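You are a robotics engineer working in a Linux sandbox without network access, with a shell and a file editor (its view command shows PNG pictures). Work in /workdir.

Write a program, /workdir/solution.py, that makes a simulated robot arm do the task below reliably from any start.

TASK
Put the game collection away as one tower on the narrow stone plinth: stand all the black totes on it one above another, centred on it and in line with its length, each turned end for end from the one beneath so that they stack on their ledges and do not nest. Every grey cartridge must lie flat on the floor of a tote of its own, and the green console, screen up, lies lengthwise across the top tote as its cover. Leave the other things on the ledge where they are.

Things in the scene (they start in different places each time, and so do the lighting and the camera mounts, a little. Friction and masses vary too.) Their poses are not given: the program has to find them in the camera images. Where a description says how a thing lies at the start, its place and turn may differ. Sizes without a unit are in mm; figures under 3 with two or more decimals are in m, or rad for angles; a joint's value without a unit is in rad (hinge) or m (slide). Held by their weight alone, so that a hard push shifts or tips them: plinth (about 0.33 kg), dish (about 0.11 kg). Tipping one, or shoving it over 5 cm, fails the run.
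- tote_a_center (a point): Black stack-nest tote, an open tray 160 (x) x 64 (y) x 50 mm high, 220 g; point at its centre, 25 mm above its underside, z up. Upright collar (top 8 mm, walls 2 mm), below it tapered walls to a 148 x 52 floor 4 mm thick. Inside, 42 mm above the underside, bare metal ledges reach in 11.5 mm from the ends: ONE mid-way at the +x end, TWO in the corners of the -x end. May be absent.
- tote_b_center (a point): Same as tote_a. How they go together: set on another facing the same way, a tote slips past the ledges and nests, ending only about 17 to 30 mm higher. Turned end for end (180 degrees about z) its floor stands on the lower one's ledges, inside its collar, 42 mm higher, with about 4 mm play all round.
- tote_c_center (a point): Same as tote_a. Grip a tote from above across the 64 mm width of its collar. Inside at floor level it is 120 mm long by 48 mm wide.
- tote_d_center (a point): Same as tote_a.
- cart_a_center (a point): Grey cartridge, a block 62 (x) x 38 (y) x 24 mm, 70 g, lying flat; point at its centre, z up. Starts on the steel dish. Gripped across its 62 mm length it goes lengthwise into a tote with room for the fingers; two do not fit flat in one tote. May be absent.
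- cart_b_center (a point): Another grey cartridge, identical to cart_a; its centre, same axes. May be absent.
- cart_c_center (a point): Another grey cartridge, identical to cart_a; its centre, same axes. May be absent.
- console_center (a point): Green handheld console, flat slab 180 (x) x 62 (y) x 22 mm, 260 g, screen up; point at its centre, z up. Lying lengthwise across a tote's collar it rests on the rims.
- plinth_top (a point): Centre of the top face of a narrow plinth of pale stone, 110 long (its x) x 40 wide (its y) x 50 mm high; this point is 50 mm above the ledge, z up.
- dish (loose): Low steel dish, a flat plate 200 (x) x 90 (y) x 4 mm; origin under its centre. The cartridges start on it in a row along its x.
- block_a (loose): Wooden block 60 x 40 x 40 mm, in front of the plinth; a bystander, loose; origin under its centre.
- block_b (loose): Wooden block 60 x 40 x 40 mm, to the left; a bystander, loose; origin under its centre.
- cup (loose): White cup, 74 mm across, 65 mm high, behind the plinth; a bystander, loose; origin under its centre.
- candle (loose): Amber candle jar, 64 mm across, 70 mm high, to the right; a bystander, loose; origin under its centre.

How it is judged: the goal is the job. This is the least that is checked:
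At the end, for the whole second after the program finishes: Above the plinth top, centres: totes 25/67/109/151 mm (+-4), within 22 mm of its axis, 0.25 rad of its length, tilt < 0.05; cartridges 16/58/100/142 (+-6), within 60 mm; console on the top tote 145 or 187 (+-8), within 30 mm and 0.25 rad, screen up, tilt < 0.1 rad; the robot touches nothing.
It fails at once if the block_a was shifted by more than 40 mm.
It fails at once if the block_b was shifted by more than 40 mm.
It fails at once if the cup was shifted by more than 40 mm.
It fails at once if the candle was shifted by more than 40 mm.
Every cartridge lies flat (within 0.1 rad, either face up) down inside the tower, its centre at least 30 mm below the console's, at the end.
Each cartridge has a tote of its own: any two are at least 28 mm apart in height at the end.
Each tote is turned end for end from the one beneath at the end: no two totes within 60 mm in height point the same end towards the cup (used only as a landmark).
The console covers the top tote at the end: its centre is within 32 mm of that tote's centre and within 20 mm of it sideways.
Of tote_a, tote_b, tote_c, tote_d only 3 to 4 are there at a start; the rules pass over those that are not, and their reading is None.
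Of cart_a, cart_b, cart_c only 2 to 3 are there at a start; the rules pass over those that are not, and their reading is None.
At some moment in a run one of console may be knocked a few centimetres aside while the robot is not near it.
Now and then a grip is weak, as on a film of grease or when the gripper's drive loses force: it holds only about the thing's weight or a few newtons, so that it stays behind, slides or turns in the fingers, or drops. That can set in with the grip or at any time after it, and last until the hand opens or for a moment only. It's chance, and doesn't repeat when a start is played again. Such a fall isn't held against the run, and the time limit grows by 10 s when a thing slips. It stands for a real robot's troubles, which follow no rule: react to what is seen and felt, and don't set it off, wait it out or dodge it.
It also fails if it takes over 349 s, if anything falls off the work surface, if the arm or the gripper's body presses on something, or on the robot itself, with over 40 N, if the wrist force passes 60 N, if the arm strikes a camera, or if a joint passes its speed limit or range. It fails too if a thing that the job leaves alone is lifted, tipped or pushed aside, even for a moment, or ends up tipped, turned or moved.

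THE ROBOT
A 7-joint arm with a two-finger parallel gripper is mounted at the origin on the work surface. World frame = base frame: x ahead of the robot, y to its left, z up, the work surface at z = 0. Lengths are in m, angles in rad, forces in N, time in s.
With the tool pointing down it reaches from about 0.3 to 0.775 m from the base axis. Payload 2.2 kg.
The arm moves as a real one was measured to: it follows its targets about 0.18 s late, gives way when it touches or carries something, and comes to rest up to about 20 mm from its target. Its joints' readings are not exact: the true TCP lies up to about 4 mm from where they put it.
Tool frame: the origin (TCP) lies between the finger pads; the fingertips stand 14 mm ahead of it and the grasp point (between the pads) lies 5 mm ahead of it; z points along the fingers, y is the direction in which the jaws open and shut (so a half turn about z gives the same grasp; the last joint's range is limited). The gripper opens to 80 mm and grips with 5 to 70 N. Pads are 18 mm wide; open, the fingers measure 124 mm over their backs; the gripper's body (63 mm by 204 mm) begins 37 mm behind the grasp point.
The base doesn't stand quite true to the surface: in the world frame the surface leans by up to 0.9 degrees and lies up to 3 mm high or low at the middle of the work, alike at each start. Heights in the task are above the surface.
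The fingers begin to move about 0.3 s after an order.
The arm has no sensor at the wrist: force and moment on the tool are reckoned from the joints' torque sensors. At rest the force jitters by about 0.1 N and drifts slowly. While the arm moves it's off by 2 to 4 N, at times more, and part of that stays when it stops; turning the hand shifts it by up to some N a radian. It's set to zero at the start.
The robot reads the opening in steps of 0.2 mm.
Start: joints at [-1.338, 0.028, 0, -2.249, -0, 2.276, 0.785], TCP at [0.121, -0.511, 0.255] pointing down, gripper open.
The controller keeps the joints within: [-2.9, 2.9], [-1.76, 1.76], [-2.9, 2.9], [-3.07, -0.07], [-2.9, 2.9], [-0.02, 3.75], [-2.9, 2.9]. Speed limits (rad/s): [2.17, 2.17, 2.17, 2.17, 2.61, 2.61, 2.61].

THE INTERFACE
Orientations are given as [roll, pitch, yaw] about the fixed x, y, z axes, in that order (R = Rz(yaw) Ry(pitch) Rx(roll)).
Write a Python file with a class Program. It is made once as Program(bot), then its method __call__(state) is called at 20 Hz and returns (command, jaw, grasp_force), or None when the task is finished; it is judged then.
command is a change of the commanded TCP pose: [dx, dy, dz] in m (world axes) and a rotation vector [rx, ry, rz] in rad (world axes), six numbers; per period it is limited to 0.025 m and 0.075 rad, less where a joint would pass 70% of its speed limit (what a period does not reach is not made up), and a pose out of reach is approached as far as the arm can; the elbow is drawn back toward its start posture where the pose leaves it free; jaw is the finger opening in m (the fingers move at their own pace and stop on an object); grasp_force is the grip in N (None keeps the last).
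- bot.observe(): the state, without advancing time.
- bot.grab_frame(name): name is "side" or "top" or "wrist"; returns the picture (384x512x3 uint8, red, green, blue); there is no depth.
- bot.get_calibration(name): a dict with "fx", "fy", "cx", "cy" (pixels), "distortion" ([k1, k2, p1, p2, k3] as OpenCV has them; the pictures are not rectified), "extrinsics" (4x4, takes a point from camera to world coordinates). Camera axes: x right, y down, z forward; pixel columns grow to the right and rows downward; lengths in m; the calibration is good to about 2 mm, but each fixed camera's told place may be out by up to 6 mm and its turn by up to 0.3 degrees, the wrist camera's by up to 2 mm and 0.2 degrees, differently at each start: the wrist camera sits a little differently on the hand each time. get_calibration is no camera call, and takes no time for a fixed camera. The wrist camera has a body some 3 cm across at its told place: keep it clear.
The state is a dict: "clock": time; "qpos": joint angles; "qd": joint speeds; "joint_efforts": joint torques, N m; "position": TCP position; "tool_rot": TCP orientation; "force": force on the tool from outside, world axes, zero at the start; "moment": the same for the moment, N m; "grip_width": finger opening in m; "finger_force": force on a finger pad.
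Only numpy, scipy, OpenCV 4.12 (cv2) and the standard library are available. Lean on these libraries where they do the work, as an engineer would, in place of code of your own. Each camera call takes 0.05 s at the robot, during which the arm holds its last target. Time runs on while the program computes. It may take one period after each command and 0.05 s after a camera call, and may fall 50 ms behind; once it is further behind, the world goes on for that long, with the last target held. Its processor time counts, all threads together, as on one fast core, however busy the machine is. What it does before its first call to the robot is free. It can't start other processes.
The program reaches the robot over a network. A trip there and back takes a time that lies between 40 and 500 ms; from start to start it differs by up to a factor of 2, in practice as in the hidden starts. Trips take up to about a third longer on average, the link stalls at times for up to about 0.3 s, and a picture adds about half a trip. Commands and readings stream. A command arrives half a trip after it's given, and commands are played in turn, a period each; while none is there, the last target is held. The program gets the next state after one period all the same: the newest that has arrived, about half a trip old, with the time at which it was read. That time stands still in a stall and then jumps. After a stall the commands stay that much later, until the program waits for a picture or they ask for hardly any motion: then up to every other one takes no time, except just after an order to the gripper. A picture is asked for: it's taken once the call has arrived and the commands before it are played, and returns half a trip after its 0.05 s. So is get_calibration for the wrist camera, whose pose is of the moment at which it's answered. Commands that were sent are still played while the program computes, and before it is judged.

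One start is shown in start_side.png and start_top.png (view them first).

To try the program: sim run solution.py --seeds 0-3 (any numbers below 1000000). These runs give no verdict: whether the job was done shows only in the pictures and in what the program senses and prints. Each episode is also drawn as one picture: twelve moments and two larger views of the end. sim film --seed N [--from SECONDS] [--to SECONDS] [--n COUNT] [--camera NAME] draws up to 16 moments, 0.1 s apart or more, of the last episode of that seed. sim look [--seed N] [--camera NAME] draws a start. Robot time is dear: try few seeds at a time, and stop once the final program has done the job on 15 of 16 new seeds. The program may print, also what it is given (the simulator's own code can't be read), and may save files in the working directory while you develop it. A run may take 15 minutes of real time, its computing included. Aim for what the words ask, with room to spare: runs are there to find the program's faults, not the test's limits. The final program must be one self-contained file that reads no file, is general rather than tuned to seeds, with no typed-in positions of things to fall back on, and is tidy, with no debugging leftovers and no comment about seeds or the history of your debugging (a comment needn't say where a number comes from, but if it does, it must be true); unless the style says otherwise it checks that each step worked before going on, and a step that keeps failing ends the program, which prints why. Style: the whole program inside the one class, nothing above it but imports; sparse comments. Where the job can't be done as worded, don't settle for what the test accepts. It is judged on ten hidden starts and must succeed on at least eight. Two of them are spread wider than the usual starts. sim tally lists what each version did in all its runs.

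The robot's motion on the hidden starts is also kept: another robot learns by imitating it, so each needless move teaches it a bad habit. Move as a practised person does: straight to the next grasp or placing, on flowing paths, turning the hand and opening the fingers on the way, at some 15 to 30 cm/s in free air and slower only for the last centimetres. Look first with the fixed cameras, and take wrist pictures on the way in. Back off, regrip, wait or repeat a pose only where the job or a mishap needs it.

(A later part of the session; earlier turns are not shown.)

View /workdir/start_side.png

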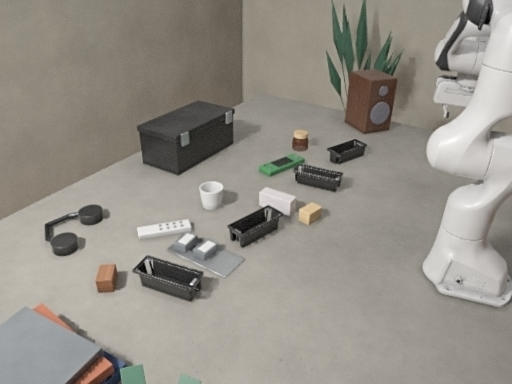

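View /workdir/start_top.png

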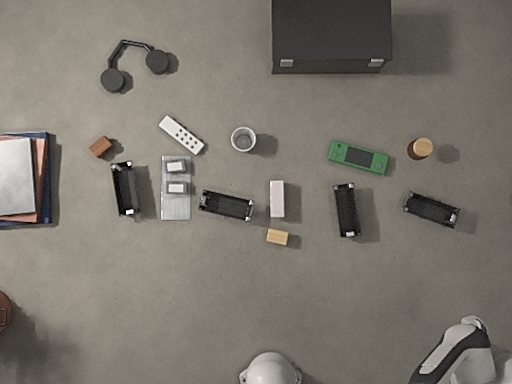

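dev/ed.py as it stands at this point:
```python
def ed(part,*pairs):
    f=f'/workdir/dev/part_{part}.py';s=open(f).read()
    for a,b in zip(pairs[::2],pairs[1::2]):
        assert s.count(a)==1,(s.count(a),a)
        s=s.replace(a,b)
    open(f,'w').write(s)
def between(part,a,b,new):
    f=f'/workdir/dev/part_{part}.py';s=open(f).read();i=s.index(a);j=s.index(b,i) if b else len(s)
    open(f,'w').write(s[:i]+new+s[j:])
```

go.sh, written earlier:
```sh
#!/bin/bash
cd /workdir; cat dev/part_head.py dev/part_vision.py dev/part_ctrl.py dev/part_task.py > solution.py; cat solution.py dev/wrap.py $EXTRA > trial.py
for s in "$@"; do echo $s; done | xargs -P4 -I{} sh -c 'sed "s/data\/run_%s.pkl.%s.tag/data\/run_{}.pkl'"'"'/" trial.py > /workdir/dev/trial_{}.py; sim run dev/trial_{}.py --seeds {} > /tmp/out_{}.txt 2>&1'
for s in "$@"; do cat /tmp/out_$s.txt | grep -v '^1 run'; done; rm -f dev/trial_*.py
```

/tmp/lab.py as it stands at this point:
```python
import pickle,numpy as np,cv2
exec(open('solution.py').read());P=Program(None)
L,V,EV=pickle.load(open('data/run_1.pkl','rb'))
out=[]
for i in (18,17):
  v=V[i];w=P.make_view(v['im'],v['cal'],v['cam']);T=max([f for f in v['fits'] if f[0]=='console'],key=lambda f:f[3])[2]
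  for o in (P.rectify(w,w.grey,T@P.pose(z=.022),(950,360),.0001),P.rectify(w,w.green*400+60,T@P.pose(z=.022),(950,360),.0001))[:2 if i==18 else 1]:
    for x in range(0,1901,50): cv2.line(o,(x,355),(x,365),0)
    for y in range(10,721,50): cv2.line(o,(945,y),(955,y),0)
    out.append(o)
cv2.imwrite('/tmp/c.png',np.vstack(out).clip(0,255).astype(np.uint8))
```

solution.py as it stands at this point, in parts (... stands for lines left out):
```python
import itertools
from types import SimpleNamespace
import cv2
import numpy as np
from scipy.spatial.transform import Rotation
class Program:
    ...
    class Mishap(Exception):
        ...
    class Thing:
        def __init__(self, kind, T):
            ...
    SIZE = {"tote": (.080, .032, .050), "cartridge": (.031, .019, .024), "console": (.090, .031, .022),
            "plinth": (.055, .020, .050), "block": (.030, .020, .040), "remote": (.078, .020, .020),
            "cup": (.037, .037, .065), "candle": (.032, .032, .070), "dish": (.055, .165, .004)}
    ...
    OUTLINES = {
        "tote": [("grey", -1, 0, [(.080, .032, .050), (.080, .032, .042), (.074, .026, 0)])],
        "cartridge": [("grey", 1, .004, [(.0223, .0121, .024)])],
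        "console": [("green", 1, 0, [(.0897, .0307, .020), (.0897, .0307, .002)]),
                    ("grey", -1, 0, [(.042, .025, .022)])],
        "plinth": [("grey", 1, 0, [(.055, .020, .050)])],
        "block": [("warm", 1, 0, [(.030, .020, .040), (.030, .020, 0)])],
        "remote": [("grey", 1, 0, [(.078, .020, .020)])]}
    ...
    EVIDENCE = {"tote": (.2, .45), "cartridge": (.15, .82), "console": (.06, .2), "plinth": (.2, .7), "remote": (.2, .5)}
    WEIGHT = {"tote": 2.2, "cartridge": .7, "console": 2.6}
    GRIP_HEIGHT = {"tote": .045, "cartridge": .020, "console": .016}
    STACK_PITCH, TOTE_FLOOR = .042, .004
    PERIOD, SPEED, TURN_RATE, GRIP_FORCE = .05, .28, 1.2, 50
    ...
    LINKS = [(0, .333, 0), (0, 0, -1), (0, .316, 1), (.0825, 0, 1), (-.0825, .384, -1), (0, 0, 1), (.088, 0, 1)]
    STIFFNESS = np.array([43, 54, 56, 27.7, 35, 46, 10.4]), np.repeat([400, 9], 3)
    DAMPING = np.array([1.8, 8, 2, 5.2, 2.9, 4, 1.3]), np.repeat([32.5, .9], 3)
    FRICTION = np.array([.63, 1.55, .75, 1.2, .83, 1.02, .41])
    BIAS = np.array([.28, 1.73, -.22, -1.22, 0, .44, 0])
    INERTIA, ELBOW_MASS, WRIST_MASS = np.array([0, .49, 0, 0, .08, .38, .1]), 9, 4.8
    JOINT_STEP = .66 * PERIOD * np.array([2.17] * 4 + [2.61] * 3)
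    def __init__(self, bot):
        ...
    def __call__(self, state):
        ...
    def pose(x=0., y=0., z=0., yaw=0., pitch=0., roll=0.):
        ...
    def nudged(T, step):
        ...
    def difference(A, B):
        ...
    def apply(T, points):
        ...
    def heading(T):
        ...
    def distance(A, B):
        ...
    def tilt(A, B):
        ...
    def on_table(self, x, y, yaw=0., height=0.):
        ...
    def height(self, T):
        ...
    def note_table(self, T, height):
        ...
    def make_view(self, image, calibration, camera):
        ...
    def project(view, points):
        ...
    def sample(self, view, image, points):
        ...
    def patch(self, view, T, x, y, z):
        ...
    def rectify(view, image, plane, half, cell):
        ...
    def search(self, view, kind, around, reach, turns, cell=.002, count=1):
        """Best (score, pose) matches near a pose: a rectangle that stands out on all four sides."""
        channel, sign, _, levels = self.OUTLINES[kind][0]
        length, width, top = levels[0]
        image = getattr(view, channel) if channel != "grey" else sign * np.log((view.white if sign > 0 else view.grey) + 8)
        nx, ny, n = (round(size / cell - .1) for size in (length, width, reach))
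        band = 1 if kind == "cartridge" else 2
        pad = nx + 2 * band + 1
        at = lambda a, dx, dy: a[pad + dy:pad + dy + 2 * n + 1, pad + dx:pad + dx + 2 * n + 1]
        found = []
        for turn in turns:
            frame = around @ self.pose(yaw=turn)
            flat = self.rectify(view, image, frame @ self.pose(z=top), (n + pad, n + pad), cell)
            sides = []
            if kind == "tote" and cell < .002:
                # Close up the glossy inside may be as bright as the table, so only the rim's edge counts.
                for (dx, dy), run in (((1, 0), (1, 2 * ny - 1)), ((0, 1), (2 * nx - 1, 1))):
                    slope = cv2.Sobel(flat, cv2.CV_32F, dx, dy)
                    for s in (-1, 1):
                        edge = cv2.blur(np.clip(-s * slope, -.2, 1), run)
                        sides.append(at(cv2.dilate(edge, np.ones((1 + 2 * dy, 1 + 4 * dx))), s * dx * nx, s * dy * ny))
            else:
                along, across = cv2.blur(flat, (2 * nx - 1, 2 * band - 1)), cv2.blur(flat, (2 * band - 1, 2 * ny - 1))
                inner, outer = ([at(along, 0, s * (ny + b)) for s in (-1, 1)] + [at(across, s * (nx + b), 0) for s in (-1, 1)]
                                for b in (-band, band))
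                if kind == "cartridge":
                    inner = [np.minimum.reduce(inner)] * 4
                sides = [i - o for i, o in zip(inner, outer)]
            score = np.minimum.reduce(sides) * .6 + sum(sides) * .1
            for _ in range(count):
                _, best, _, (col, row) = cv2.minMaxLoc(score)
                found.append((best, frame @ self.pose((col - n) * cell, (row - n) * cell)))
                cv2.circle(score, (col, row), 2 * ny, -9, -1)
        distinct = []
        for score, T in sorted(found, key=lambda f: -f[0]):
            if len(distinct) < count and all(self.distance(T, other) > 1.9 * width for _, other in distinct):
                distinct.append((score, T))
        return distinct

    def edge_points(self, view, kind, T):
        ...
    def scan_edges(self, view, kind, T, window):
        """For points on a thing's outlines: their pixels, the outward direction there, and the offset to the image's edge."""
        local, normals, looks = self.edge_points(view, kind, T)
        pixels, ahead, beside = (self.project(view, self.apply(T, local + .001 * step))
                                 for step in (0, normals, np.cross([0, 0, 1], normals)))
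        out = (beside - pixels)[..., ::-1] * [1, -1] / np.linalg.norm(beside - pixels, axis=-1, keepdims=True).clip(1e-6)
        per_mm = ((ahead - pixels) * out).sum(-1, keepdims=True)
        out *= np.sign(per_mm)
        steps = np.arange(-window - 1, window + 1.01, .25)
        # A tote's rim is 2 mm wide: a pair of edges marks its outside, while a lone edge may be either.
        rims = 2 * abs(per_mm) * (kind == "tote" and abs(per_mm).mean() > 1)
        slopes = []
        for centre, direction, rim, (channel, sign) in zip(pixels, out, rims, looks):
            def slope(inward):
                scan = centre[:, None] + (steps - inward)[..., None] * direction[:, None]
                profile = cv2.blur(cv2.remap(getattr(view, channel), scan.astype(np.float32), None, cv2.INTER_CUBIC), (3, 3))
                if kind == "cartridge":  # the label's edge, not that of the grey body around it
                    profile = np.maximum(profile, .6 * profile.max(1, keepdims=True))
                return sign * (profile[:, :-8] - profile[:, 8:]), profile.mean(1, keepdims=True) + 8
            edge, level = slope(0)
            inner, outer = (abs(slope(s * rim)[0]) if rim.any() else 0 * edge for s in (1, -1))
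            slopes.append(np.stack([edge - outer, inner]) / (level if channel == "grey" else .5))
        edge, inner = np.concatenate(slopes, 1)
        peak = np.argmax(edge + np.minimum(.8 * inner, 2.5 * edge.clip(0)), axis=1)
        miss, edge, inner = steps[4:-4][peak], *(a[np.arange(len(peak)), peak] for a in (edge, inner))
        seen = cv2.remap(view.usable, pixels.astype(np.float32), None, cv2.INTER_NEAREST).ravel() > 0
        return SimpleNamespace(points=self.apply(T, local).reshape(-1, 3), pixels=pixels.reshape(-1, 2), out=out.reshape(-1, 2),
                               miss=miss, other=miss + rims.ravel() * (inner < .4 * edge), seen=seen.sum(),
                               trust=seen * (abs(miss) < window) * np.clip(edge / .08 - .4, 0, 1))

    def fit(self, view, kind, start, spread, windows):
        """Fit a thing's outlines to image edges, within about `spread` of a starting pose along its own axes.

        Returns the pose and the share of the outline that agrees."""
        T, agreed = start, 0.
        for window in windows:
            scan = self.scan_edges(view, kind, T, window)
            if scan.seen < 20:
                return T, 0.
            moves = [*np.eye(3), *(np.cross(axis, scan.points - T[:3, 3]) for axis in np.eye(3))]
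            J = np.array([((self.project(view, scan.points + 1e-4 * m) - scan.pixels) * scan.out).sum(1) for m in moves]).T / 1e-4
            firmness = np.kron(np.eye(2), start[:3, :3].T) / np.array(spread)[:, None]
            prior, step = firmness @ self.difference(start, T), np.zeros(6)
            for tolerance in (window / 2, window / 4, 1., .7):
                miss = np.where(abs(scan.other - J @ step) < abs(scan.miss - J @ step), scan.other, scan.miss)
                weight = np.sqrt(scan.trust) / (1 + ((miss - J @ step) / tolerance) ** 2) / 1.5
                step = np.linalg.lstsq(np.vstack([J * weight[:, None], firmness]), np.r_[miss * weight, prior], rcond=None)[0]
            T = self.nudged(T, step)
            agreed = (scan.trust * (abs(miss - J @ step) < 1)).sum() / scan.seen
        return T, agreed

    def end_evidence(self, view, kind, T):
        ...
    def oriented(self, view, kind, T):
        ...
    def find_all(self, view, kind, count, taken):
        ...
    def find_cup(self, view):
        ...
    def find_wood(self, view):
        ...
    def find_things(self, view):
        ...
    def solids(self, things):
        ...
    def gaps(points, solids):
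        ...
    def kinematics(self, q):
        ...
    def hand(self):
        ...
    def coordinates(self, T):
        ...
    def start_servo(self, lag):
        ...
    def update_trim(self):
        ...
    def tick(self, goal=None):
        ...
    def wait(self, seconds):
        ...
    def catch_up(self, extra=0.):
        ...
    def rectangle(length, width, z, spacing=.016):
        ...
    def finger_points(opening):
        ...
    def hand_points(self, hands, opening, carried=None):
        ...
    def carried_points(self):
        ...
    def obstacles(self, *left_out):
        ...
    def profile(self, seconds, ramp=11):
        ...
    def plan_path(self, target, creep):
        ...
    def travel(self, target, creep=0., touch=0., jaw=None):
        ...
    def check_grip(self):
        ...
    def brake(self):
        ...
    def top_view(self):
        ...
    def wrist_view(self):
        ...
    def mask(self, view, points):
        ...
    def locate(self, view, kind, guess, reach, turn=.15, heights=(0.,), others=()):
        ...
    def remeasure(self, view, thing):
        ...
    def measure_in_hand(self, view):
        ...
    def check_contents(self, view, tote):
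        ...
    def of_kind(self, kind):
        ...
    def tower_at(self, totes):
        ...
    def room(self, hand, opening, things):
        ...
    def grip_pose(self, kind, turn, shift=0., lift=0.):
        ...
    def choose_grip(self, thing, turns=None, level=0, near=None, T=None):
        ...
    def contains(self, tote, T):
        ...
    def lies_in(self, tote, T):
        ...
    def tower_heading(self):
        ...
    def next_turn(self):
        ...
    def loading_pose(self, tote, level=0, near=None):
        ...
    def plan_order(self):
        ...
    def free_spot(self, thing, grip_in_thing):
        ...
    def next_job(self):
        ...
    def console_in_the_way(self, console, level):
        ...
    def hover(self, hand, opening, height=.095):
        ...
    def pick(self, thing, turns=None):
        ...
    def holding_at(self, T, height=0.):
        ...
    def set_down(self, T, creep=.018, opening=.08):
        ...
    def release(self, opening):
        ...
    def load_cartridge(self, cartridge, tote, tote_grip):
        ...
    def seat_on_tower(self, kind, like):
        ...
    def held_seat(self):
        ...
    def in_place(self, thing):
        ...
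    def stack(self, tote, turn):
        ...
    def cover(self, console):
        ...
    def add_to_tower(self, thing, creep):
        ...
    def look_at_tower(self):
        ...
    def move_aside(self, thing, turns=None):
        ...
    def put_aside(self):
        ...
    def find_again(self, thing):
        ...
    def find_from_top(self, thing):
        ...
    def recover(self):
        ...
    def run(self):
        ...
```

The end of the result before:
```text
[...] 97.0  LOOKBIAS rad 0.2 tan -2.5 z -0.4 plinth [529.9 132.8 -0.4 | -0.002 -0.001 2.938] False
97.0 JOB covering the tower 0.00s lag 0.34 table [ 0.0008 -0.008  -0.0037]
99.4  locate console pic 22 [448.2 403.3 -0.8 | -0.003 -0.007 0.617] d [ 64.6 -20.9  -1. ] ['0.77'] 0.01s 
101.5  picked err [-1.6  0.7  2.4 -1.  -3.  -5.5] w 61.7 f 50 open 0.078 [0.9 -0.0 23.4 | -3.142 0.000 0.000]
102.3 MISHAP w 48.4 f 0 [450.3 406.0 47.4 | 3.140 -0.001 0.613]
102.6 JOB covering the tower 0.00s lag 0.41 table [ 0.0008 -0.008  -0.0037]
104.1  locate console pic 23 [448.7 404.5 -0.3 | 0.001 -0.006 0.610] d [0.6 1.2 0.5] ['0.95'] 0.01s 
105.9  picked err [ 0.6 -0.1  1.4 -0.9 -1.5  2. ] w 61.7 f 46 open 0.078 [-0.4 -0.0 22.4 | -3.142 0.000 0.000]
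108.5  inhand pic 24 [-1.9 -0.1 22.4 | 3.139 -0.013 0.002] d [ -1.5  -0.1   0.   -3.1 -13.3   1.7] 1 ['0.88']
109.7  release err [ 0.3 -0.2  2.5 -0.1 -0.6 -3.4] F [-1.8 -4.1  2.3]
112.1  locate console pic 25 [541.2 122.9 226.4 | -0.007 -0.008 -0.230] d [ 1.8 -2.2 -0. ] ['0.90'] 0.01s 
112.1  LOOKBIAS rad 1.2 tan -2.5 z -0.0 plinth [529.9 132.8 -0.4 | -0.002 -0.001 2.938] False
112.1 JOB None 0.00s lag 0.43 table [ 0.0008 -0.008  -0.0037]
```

```bash
cd /workdir; mkdir -p data/keep; for s in 0 2 5; do cp data/run_$s.pkl data/keep/a$s.pkl; done; cp data/run_1.pkl data/keep/a1.pkl; cat > dev/zoom.py <<'E'
import pickle,numpy as np,cv2,sys
exec(open('solution.py').read());P=Program(None);o=[]
for a in sys.argv[1:]:
  s,i=a.split(':');v=pickle.load(open(f'data/run_{s}.pkl','rb'))[1][int(i)];w=P.make_view(v['im'],v['cal'],v['cam'])
  im=cv2.resize((255*(v['im'][...,::-1]/255)**.75).astype(np.uint8),None,fx=1.9,fy=1.9,interpolation=cv2.INTER_CUBIC)
  for k in {f[0] for f in v['fits']}:
    f=max([f for f in v['fits'] if f[0]==k],key=lambda f:f[3]);T=f[2];print(a,k,np.round(T[:3,3]*1e3,1),'from',np.round(f[1][:3,3]*1e3,1),round(f[3],2))
    for p in P.project(w,P.apply(T,P.edge_points(w,k,T)[0])).reshape(-1,2):
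      if abs(p).max()<2000: cv2.circle(im,tuple(np.round(p*1.9+.45).astype(int)),1,(0,0,255),-1)
  cv2.putText(im,a,(5,25),0,.8,(0,255,255),2);o.append(im)
if len(o)%2:o.append(o[0]*0)
cv2.imwrite('/tmp/c.png',np.vstack([np.hstack(o[i:i+2]) for i in range(0,len(o),2)]))
E
python3 dev/zoom.py 2:4 2:7 5:11 5:12 5:15 5:16; python3 dev/show.py 2 16 42 >/dev/null
```

View /tmp/c.png

View /tmp/a.png

```text
2:4 tote [434.4 -71.6 111.2] from [435.2 -71.9 111.3] 0.62
2:4 plinth [479.4  31.3  -3. ] from [4.762e+02 3.180e+01 3.000e-01] 0.78
2:7 tote [438.6 -72.5 108.3] from [437.8 -72.  108.7] 0.86
2:7 plinth [479.1  32.3  -3.7] from [479.4  31.3  -3. ] 0.78
5:11 cartridge [540.2 126.4 114. ] from [535.7 127.7 109.6] 0.86
5:11 tote [535.6 127.6  93.6] from [535.4 128.2  92.5] 0.71
5:12 cartridge [529.6 144.2 124.7] from [526.3 138.2 115.5] 0.9
5:15 cartridge [ 471.  -100.8  111.6] from [ 472.8 -101.6  112.8] 1.0
5:15 tote [432.1 -84.1   1.6] from [431.1 -85.6   1.7] 0.67
5:16 cartridge [435.2 -85.    7.7] from [435.5 -85.1   7.1] 1.0
5:16 tote [432.2 -85.6  -3.7] from [434.2 -84.7   1.5] 0.76
```

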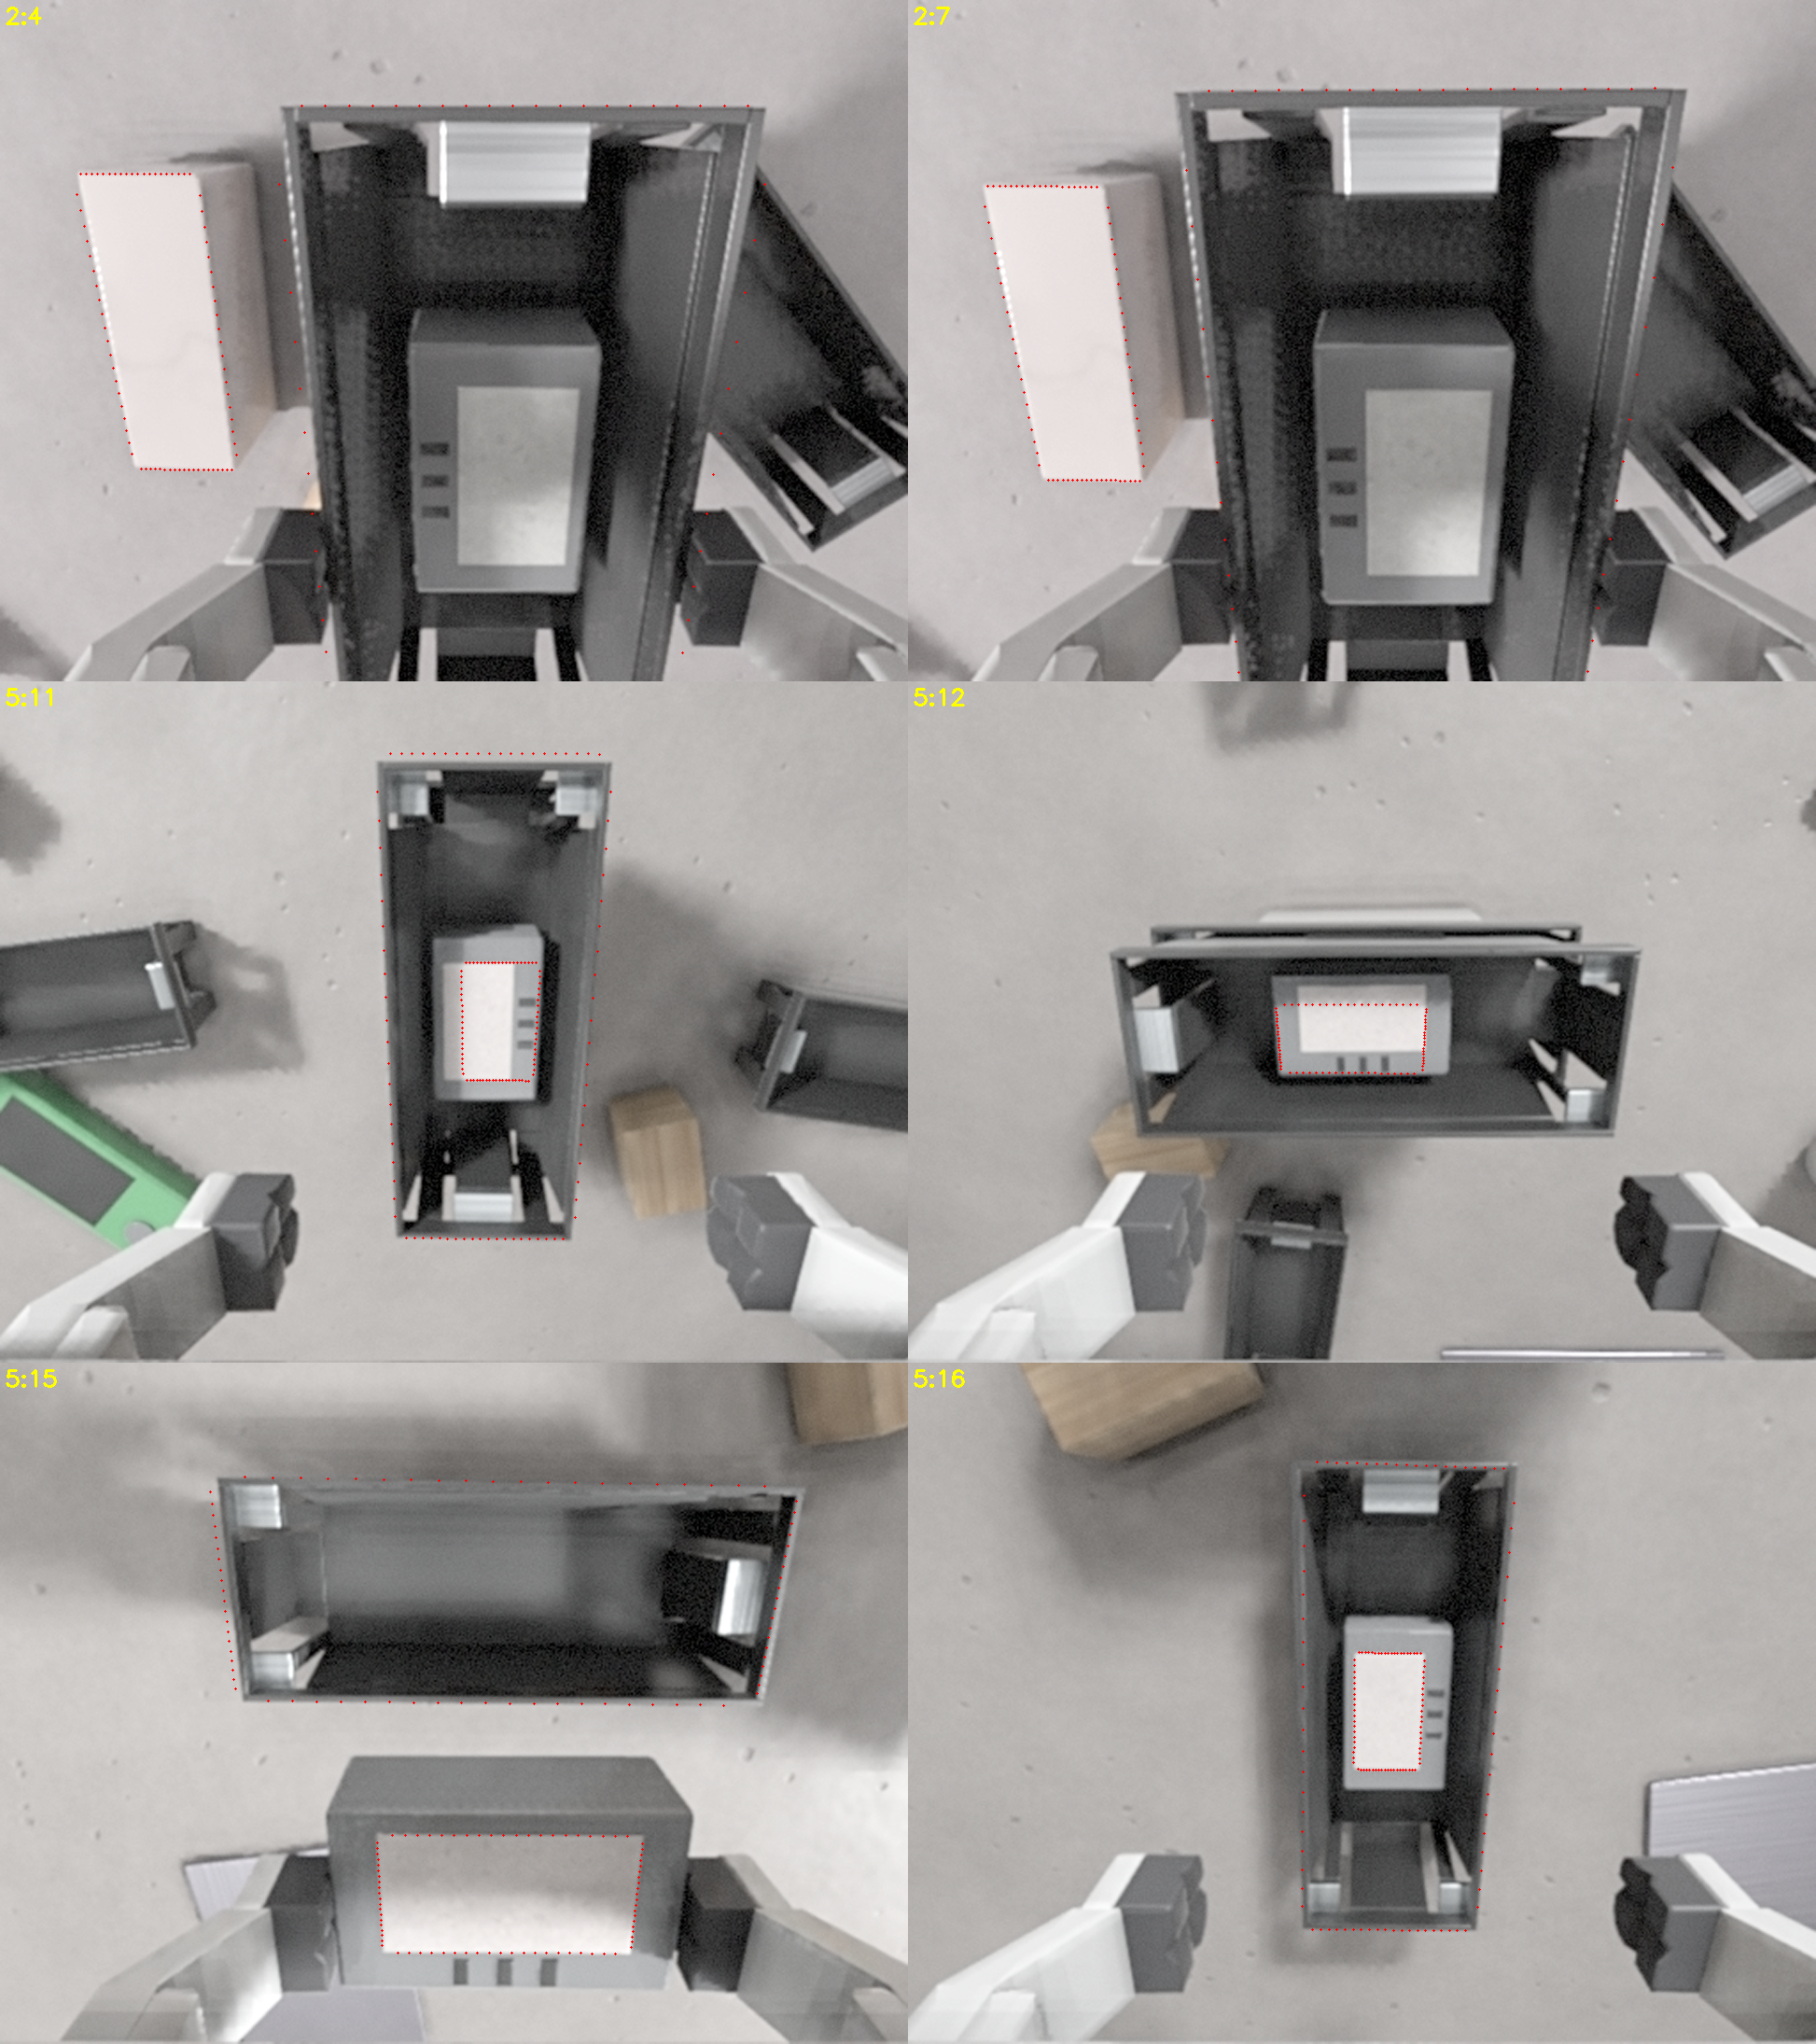

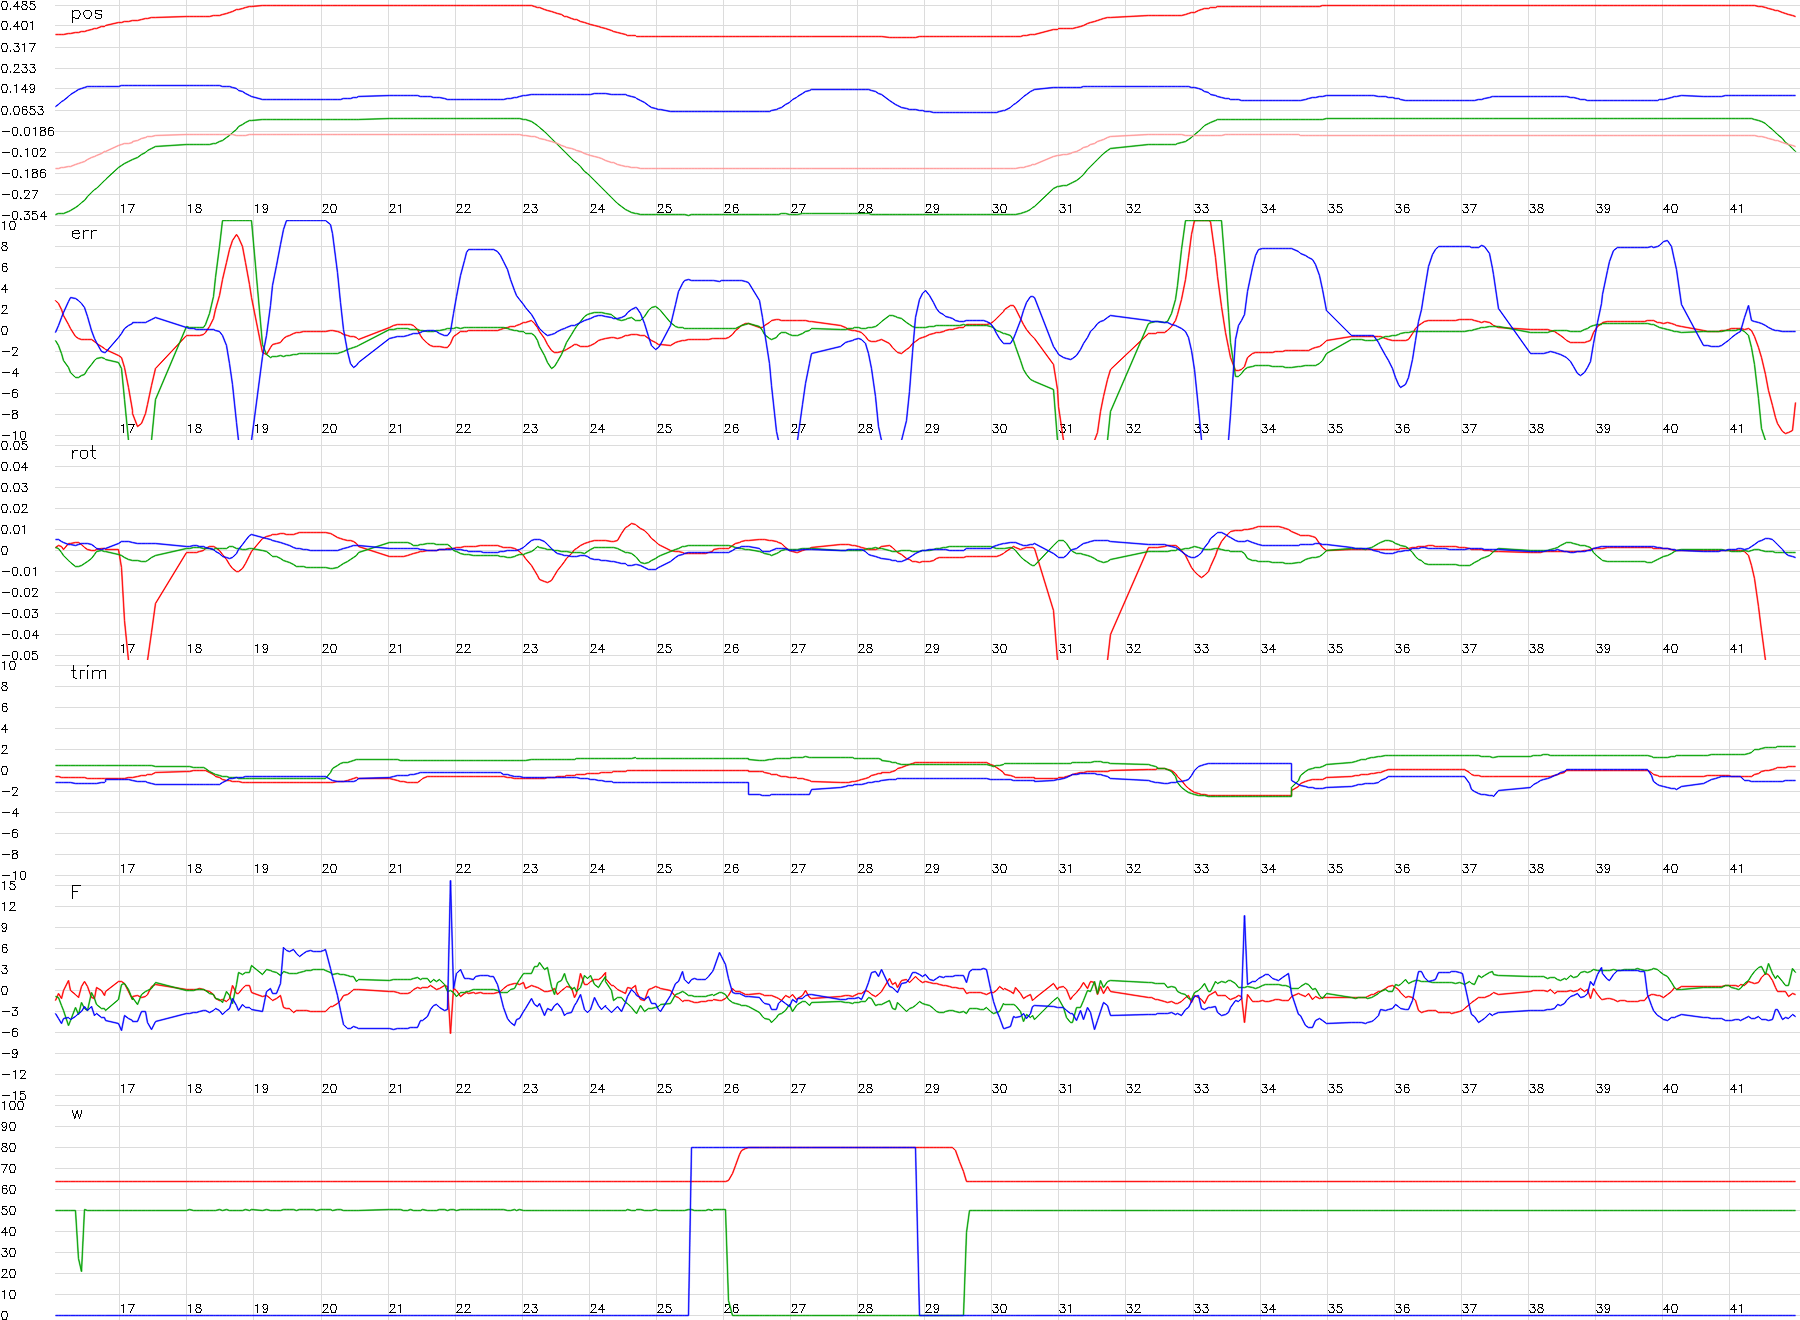

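```bash
cd /workdir/dev; python3 - <<'E'
from ed import *
ed('vision','''                    inner = [np.minimum.reduce(inner)] * 4
                sides = [i - o for i, o in zip(inner, outer)]
''','''                    inner = [np.minimum.reduce(inner)] * 4
                sides = [np.minimum(i - o, .35 if kind == "cartridge" else 9) for i, o in zip(inner, outer)]
''','''        # A tote's rim is 2 mm wide: a pair of edges marks its outside, while a lone edge may be either.
''','''        # A tote's rim is 2 mm wide: its outer edge may have a second edge inside it, but none outside.
''','''        slopes = []
''','''        # Nothing darker than a cartridge's body counts, which leaves only the edge of its label.
        darkest = min(np.median(self.patch(view, T, (s * .025, s * .028), (-.01, .01), .024))
                      for s in (-1, 1)) if kind == "cartridge" and abs(per_mm).mean() > 1 else -np.inf
        slopes = []
''','''                if kind == "cartridge":  # the label's edge, not that of the grey body around it
                    profile = np.maximum(profile, .6 * profile.max(1, keepdims=True))
''','''                profile = np.maximum(profile, .9 * darkest)
''','''        miss, edge, inner = steps[4:-4][peak], *(a[np.arange(len(peak)), peak] for a in (edge, inner))
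''','''        miss, edge = steps[4:-4][peak], edge[np.arange(len(peak)), peak]
''','miss=miss, other=miss + rims.ravel() * (inner < .4 * edge), seen=seen.sum(),','miss=miss, seen=seen.sum(),',
'''                miss = np.where(abs(scan.other - J @ step) < abs(scan.miss - J @ step), scan.other, scan.miss)
''','','(1 + ((miss - J','(1 + ((scan.miss - J','np.r_[miss * weight','np.r_[scan.miss * weight','(abs(miss - J @ step) < 1)','(abs(scan.miss - J @ step) < 1)')
E
cat > extra_geo.py <<'E'
Mid=Program
class Program(Mid):
    def next_job(s):
        if getattr(s,'fin',0): return None
        s.fin=1; return 'x',s.geo()
    def geo(s):
        rng=np.random.default_rng(1)
        for n,c in enumerate(sorted([s.of_kind('cartridge')[0],s.of_kind('console')[0]],key=lambda t:t.T[1,3])):
          az=np.arctan2(c.T[1,3],c.T[0,3])
          for k,yaw in enumerate(np.linspace(-1.5,2.6,12)[::1-2*n]):
            T=s.pose(*c.T[:2,3],.024,az+yaw)@s.pose(pitch=rng.uniform(-.25,.25),roll=rng.uniform(-.25,.25))@s.pose(*rng.uniform(-.02,.02,2),[.1,.2][k%2],roll=np.pi)
            yield from s.travel(T); yield from s.wait(.2)
            v=yield from s.wrist_view(); T=s.locate(v,c.kind,c.T,.024 if c.kind!='console' else .06)
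            if T is not None: v.rec['obs']=(c.kind,T)
E
cat > geo.py <<'E'
import pickle,numpy as np,cv2,sys
from scipy.optimize import least_squares
np.set_printoptions(precision=1,suppress=True,linewidth=200)
exec(open('solution.py').read());P=Program(None)
RUNS=[]
for fn in sys.argv[1:]:
    L,V,EV=pickle.load(open(fn,'rb'));QL=np.array([l[0]['qpos'] for l in L]);tl=np.array([l[0]['clock'] for l in L]);obs=[];T0={}
    for v in V:
        if 'obs' not in v: continue
        k,T=v['obs'];w=P.make_view(v['im'],v['cal'],v['cam']);T,a=P.fit(w,k,T,(.01,.01,.01,.1,.1,.1),(3,2,2))
        if a<.7: continue
        l,b,z=P.OUTLINES[k][-1][3][0];C=np.array([(x,y,0) for x in(-l,l) for y in(-b,b)]);T=T@P.pose(y=P.OUTLINES[k][0][2],z=z)
        if k in T0 and T[:3,0]@T0[k][:3,0]<0: T=T@P.pose(yaw=np.pi)
        T0.setdefault(k,T);z=QL[0].copy()
        for q in list(QL[tl<v['t']])+[v['state']['qpos']]: z=np.clip(z,q-.002,q+.002)
        obs.append((k,C,P.project(w,P.apply(T,C)),q,(q-z)/.002,v['state']['joint_efforts']));mount=np.linalg.inv(P.kinematics(q)[0])@v['cam'];c=v['cal']
    RUNS.append((obs,T0,mount,c));print(len(obs))
def res(x,sig,R):
    p=x*sig;o=[]
    for i,(obs,T0,mount,c) in enumerate(R):
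        r=p[23+18*i:41+18*i];m=P.nudged(mount,r[:6]);Ts={k:P.nudged(T,r[6+6*j:12+6*j]) for j,(k,T) in enumerate(T0.items())}
        for k,C,ob,q,s,ta in obs:
            X=P.apply(np.linalg.inv(P.kinematics(q+p[:7]+p[7:14]*s+p[14:21]*ta)[0]@m)@Ts[k],C*(1+p[21+(k=='console')]))
            o.append(X[:,:2]/X[:,2:]*c['fx']+[c['cx'],c['cy']]-ob)
    return np.r_[np.ravel(o)/.4,x]
for R in [[r] for r in RUNS]+[RUNS]:
  for name,j,b,f in (('none',0,0,0),('joint',.02,0,0),('joint+backlash',.02,.003,0),('+flex',.02,.003,.0003))[(len(R)==1):]:
    sig=np.r_[[j]*7,[b]*7,[f]*7,.01,.01,([.0012]*3+[.002]*3+[.02]*12)*len(R)];sig[0]=0;sig[6]*=.2;n=len(sig)
    r=least_squares(res,np.zeros(n),args=(sig,R),max_nfev=8);p=r.x*sig*1e3
    print(len(R),name,'rms %.2f'%(r.fun[:-n].std()*.4),'off',p[:7],'play',p[7:14],'flex',p[14:21]*10,'size',p[21:23],'mount',p[23:29])
E
cd ..; EXTRA=dev/extra_geo.py dev/go.sh 2 3; cp data/run_2.pkl data/keep/geo2.pkl;cp data/run_3.pkl data/keep/geo3.pkl; OMP_NUM_THREADS=1 python3 dev/geo.py data/keep/geo[23].pkl
```

```text
seed 2: ran (47.08 s, 0.44 s of it while the program computed)
  peaks (forces smoothed over 0.04 s; joint_speed as a share of its limit): {'wrist_N': 2.31, 'joint_speed': 0.64}
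  printed:
    The tower is complete.
seed 2 drawn, picture: /workdir/pics/film_79_2.png
seed 3: ran (45.2 s, 0.48 s of it while the program computed)
  peaks (forces smoothed over 0.04 s; joint_speed as a share of its limit): {'wrist_N': 2.98, 'joint_speed': 0.65}
  printed:
    The tower is complete.
seed 3 drawn, picture: /workdir/pics/film_78_3.png
24
23
1 joint rms 7.36 off [  0.  -50.6   3.   17.1  48.4 -27.1 -40.1] play [ 0.  0.  0.  0. -0. -0.  0.] flex [ 0.  0.  0. -0. -0.  0.  0.] size [-86.5 -59.5] mount [ -4.8  -2.5  11.4 -21.9  -4.7  -9.4]
1 joint+backlash rms 5.65 off [   0.  -108.8  -36.3   11.5   22.3   35.3   26.2] play [ 12.5  -4.4  10.5  -0.6 -26.2  10.9  -5.2] flex [-0.  0. -0. -0. -0.  0. -0.] size [-24.4   6.3] mount [  8.6  -6.7   5.9 -47.5 -49.    7.7]
1 +flex rms 5.52 off [  0.  -37.5 -39.4  91.5  26.9  24.9   9.4] play [  8.1  -0.7   8.5   0.5 -24.4   7.1  -1.6] flex [-10.5   9.2  20.5 -17.1  -5.5  -3.6   0.2] size [-68.5 -29.2] mount [  1.8  -4.3   6.8 -35.8 -28.1   3.2]
1 joint rms 2.76 off [  0.   67.   33.8  34.8  29.6  -4.9 -32.8] play [ 0. -0.  0. -0. -0.  0.  0.] flex [-0.  0. -0.  0.  0.  0.  0.] size [66.7 57.5] mount [  8.4  -0.2 -21.2   0.8 -13.7  -8.4]
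1 joint+backlash rms 2.13 off [  0.   86.2  28.6  19.7  36.5  -1.  -34.1] play [-4.6  0.5 -4.   0.8 -3.   4.7  0.1] flex [-0.  0. -0.  0.  0.  0.  0.] size [81.4 60.9] mount [  7.4  -2.6 -19.1 -11.1  -8.3  -8.2]
1 +flex rms 2.01 off [  0.   74.7  28.1  29.2  37.3   1.6 -29.4] play [-3.7  0.7 -3.5  0.2 -1.6  3.9  0.3] flex [-11.4  -1.7   3.5  -4.1 -34.4 -12.3  -3. ] size [75.4 61.9] mount [  7.2  -2.2 -19.6 -11.5  -7.2  -7.1]
2 none rms 6.82 off [0. 0. 0. 0. 0. 0. 0.] play [0. 0. 0. 0. 0. 0. 0.] flex [0. 0. 0. 0. 0. 0. 0.] size [ 5.4 22.6] mount [  8.5   1.7   9.4  -7.  -43.6  18.6]
2 joint rms 5.89 off [  0.  -22.6   5.1  17.3  41.8 -15.2 -37.8] play [-0. -0. -0. -0. -0. -0. -0.] flex [-0.  0.  0. -0.  0.  0. -0.] size [-6.5  9.2] mount [  3.6  -2.    3.4 -19.8 -25.1   1.6]
2 joint+backlash rms 5.22 off [  0.   -5.3  -7.   10.9  40.8   9.7 -49.8] play [  2.7  -3.7   3.4  -0.3 -13.4   7.1  -7.5] flex [-0. -0. -0. -0.  0. -0.  0.] size [14.4 31.9] mount [  9.9  -3.8   1.2 -37.9 -47.6  24. ]
2 +flex rms 5.09 off [  0.  -75.1  -4.2  17.5  39.5  13.4 -48.6] play [  3.6  -3.5   4.   -0.6 -14.    6.9  -7.5] flex [-16.    0.7  22.    0.6  -3.2 -44.2  -0.8] size [20.4 42.2] mount [ 10.1  -4.2   0.9 -40.9 -46.   28.3]
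```

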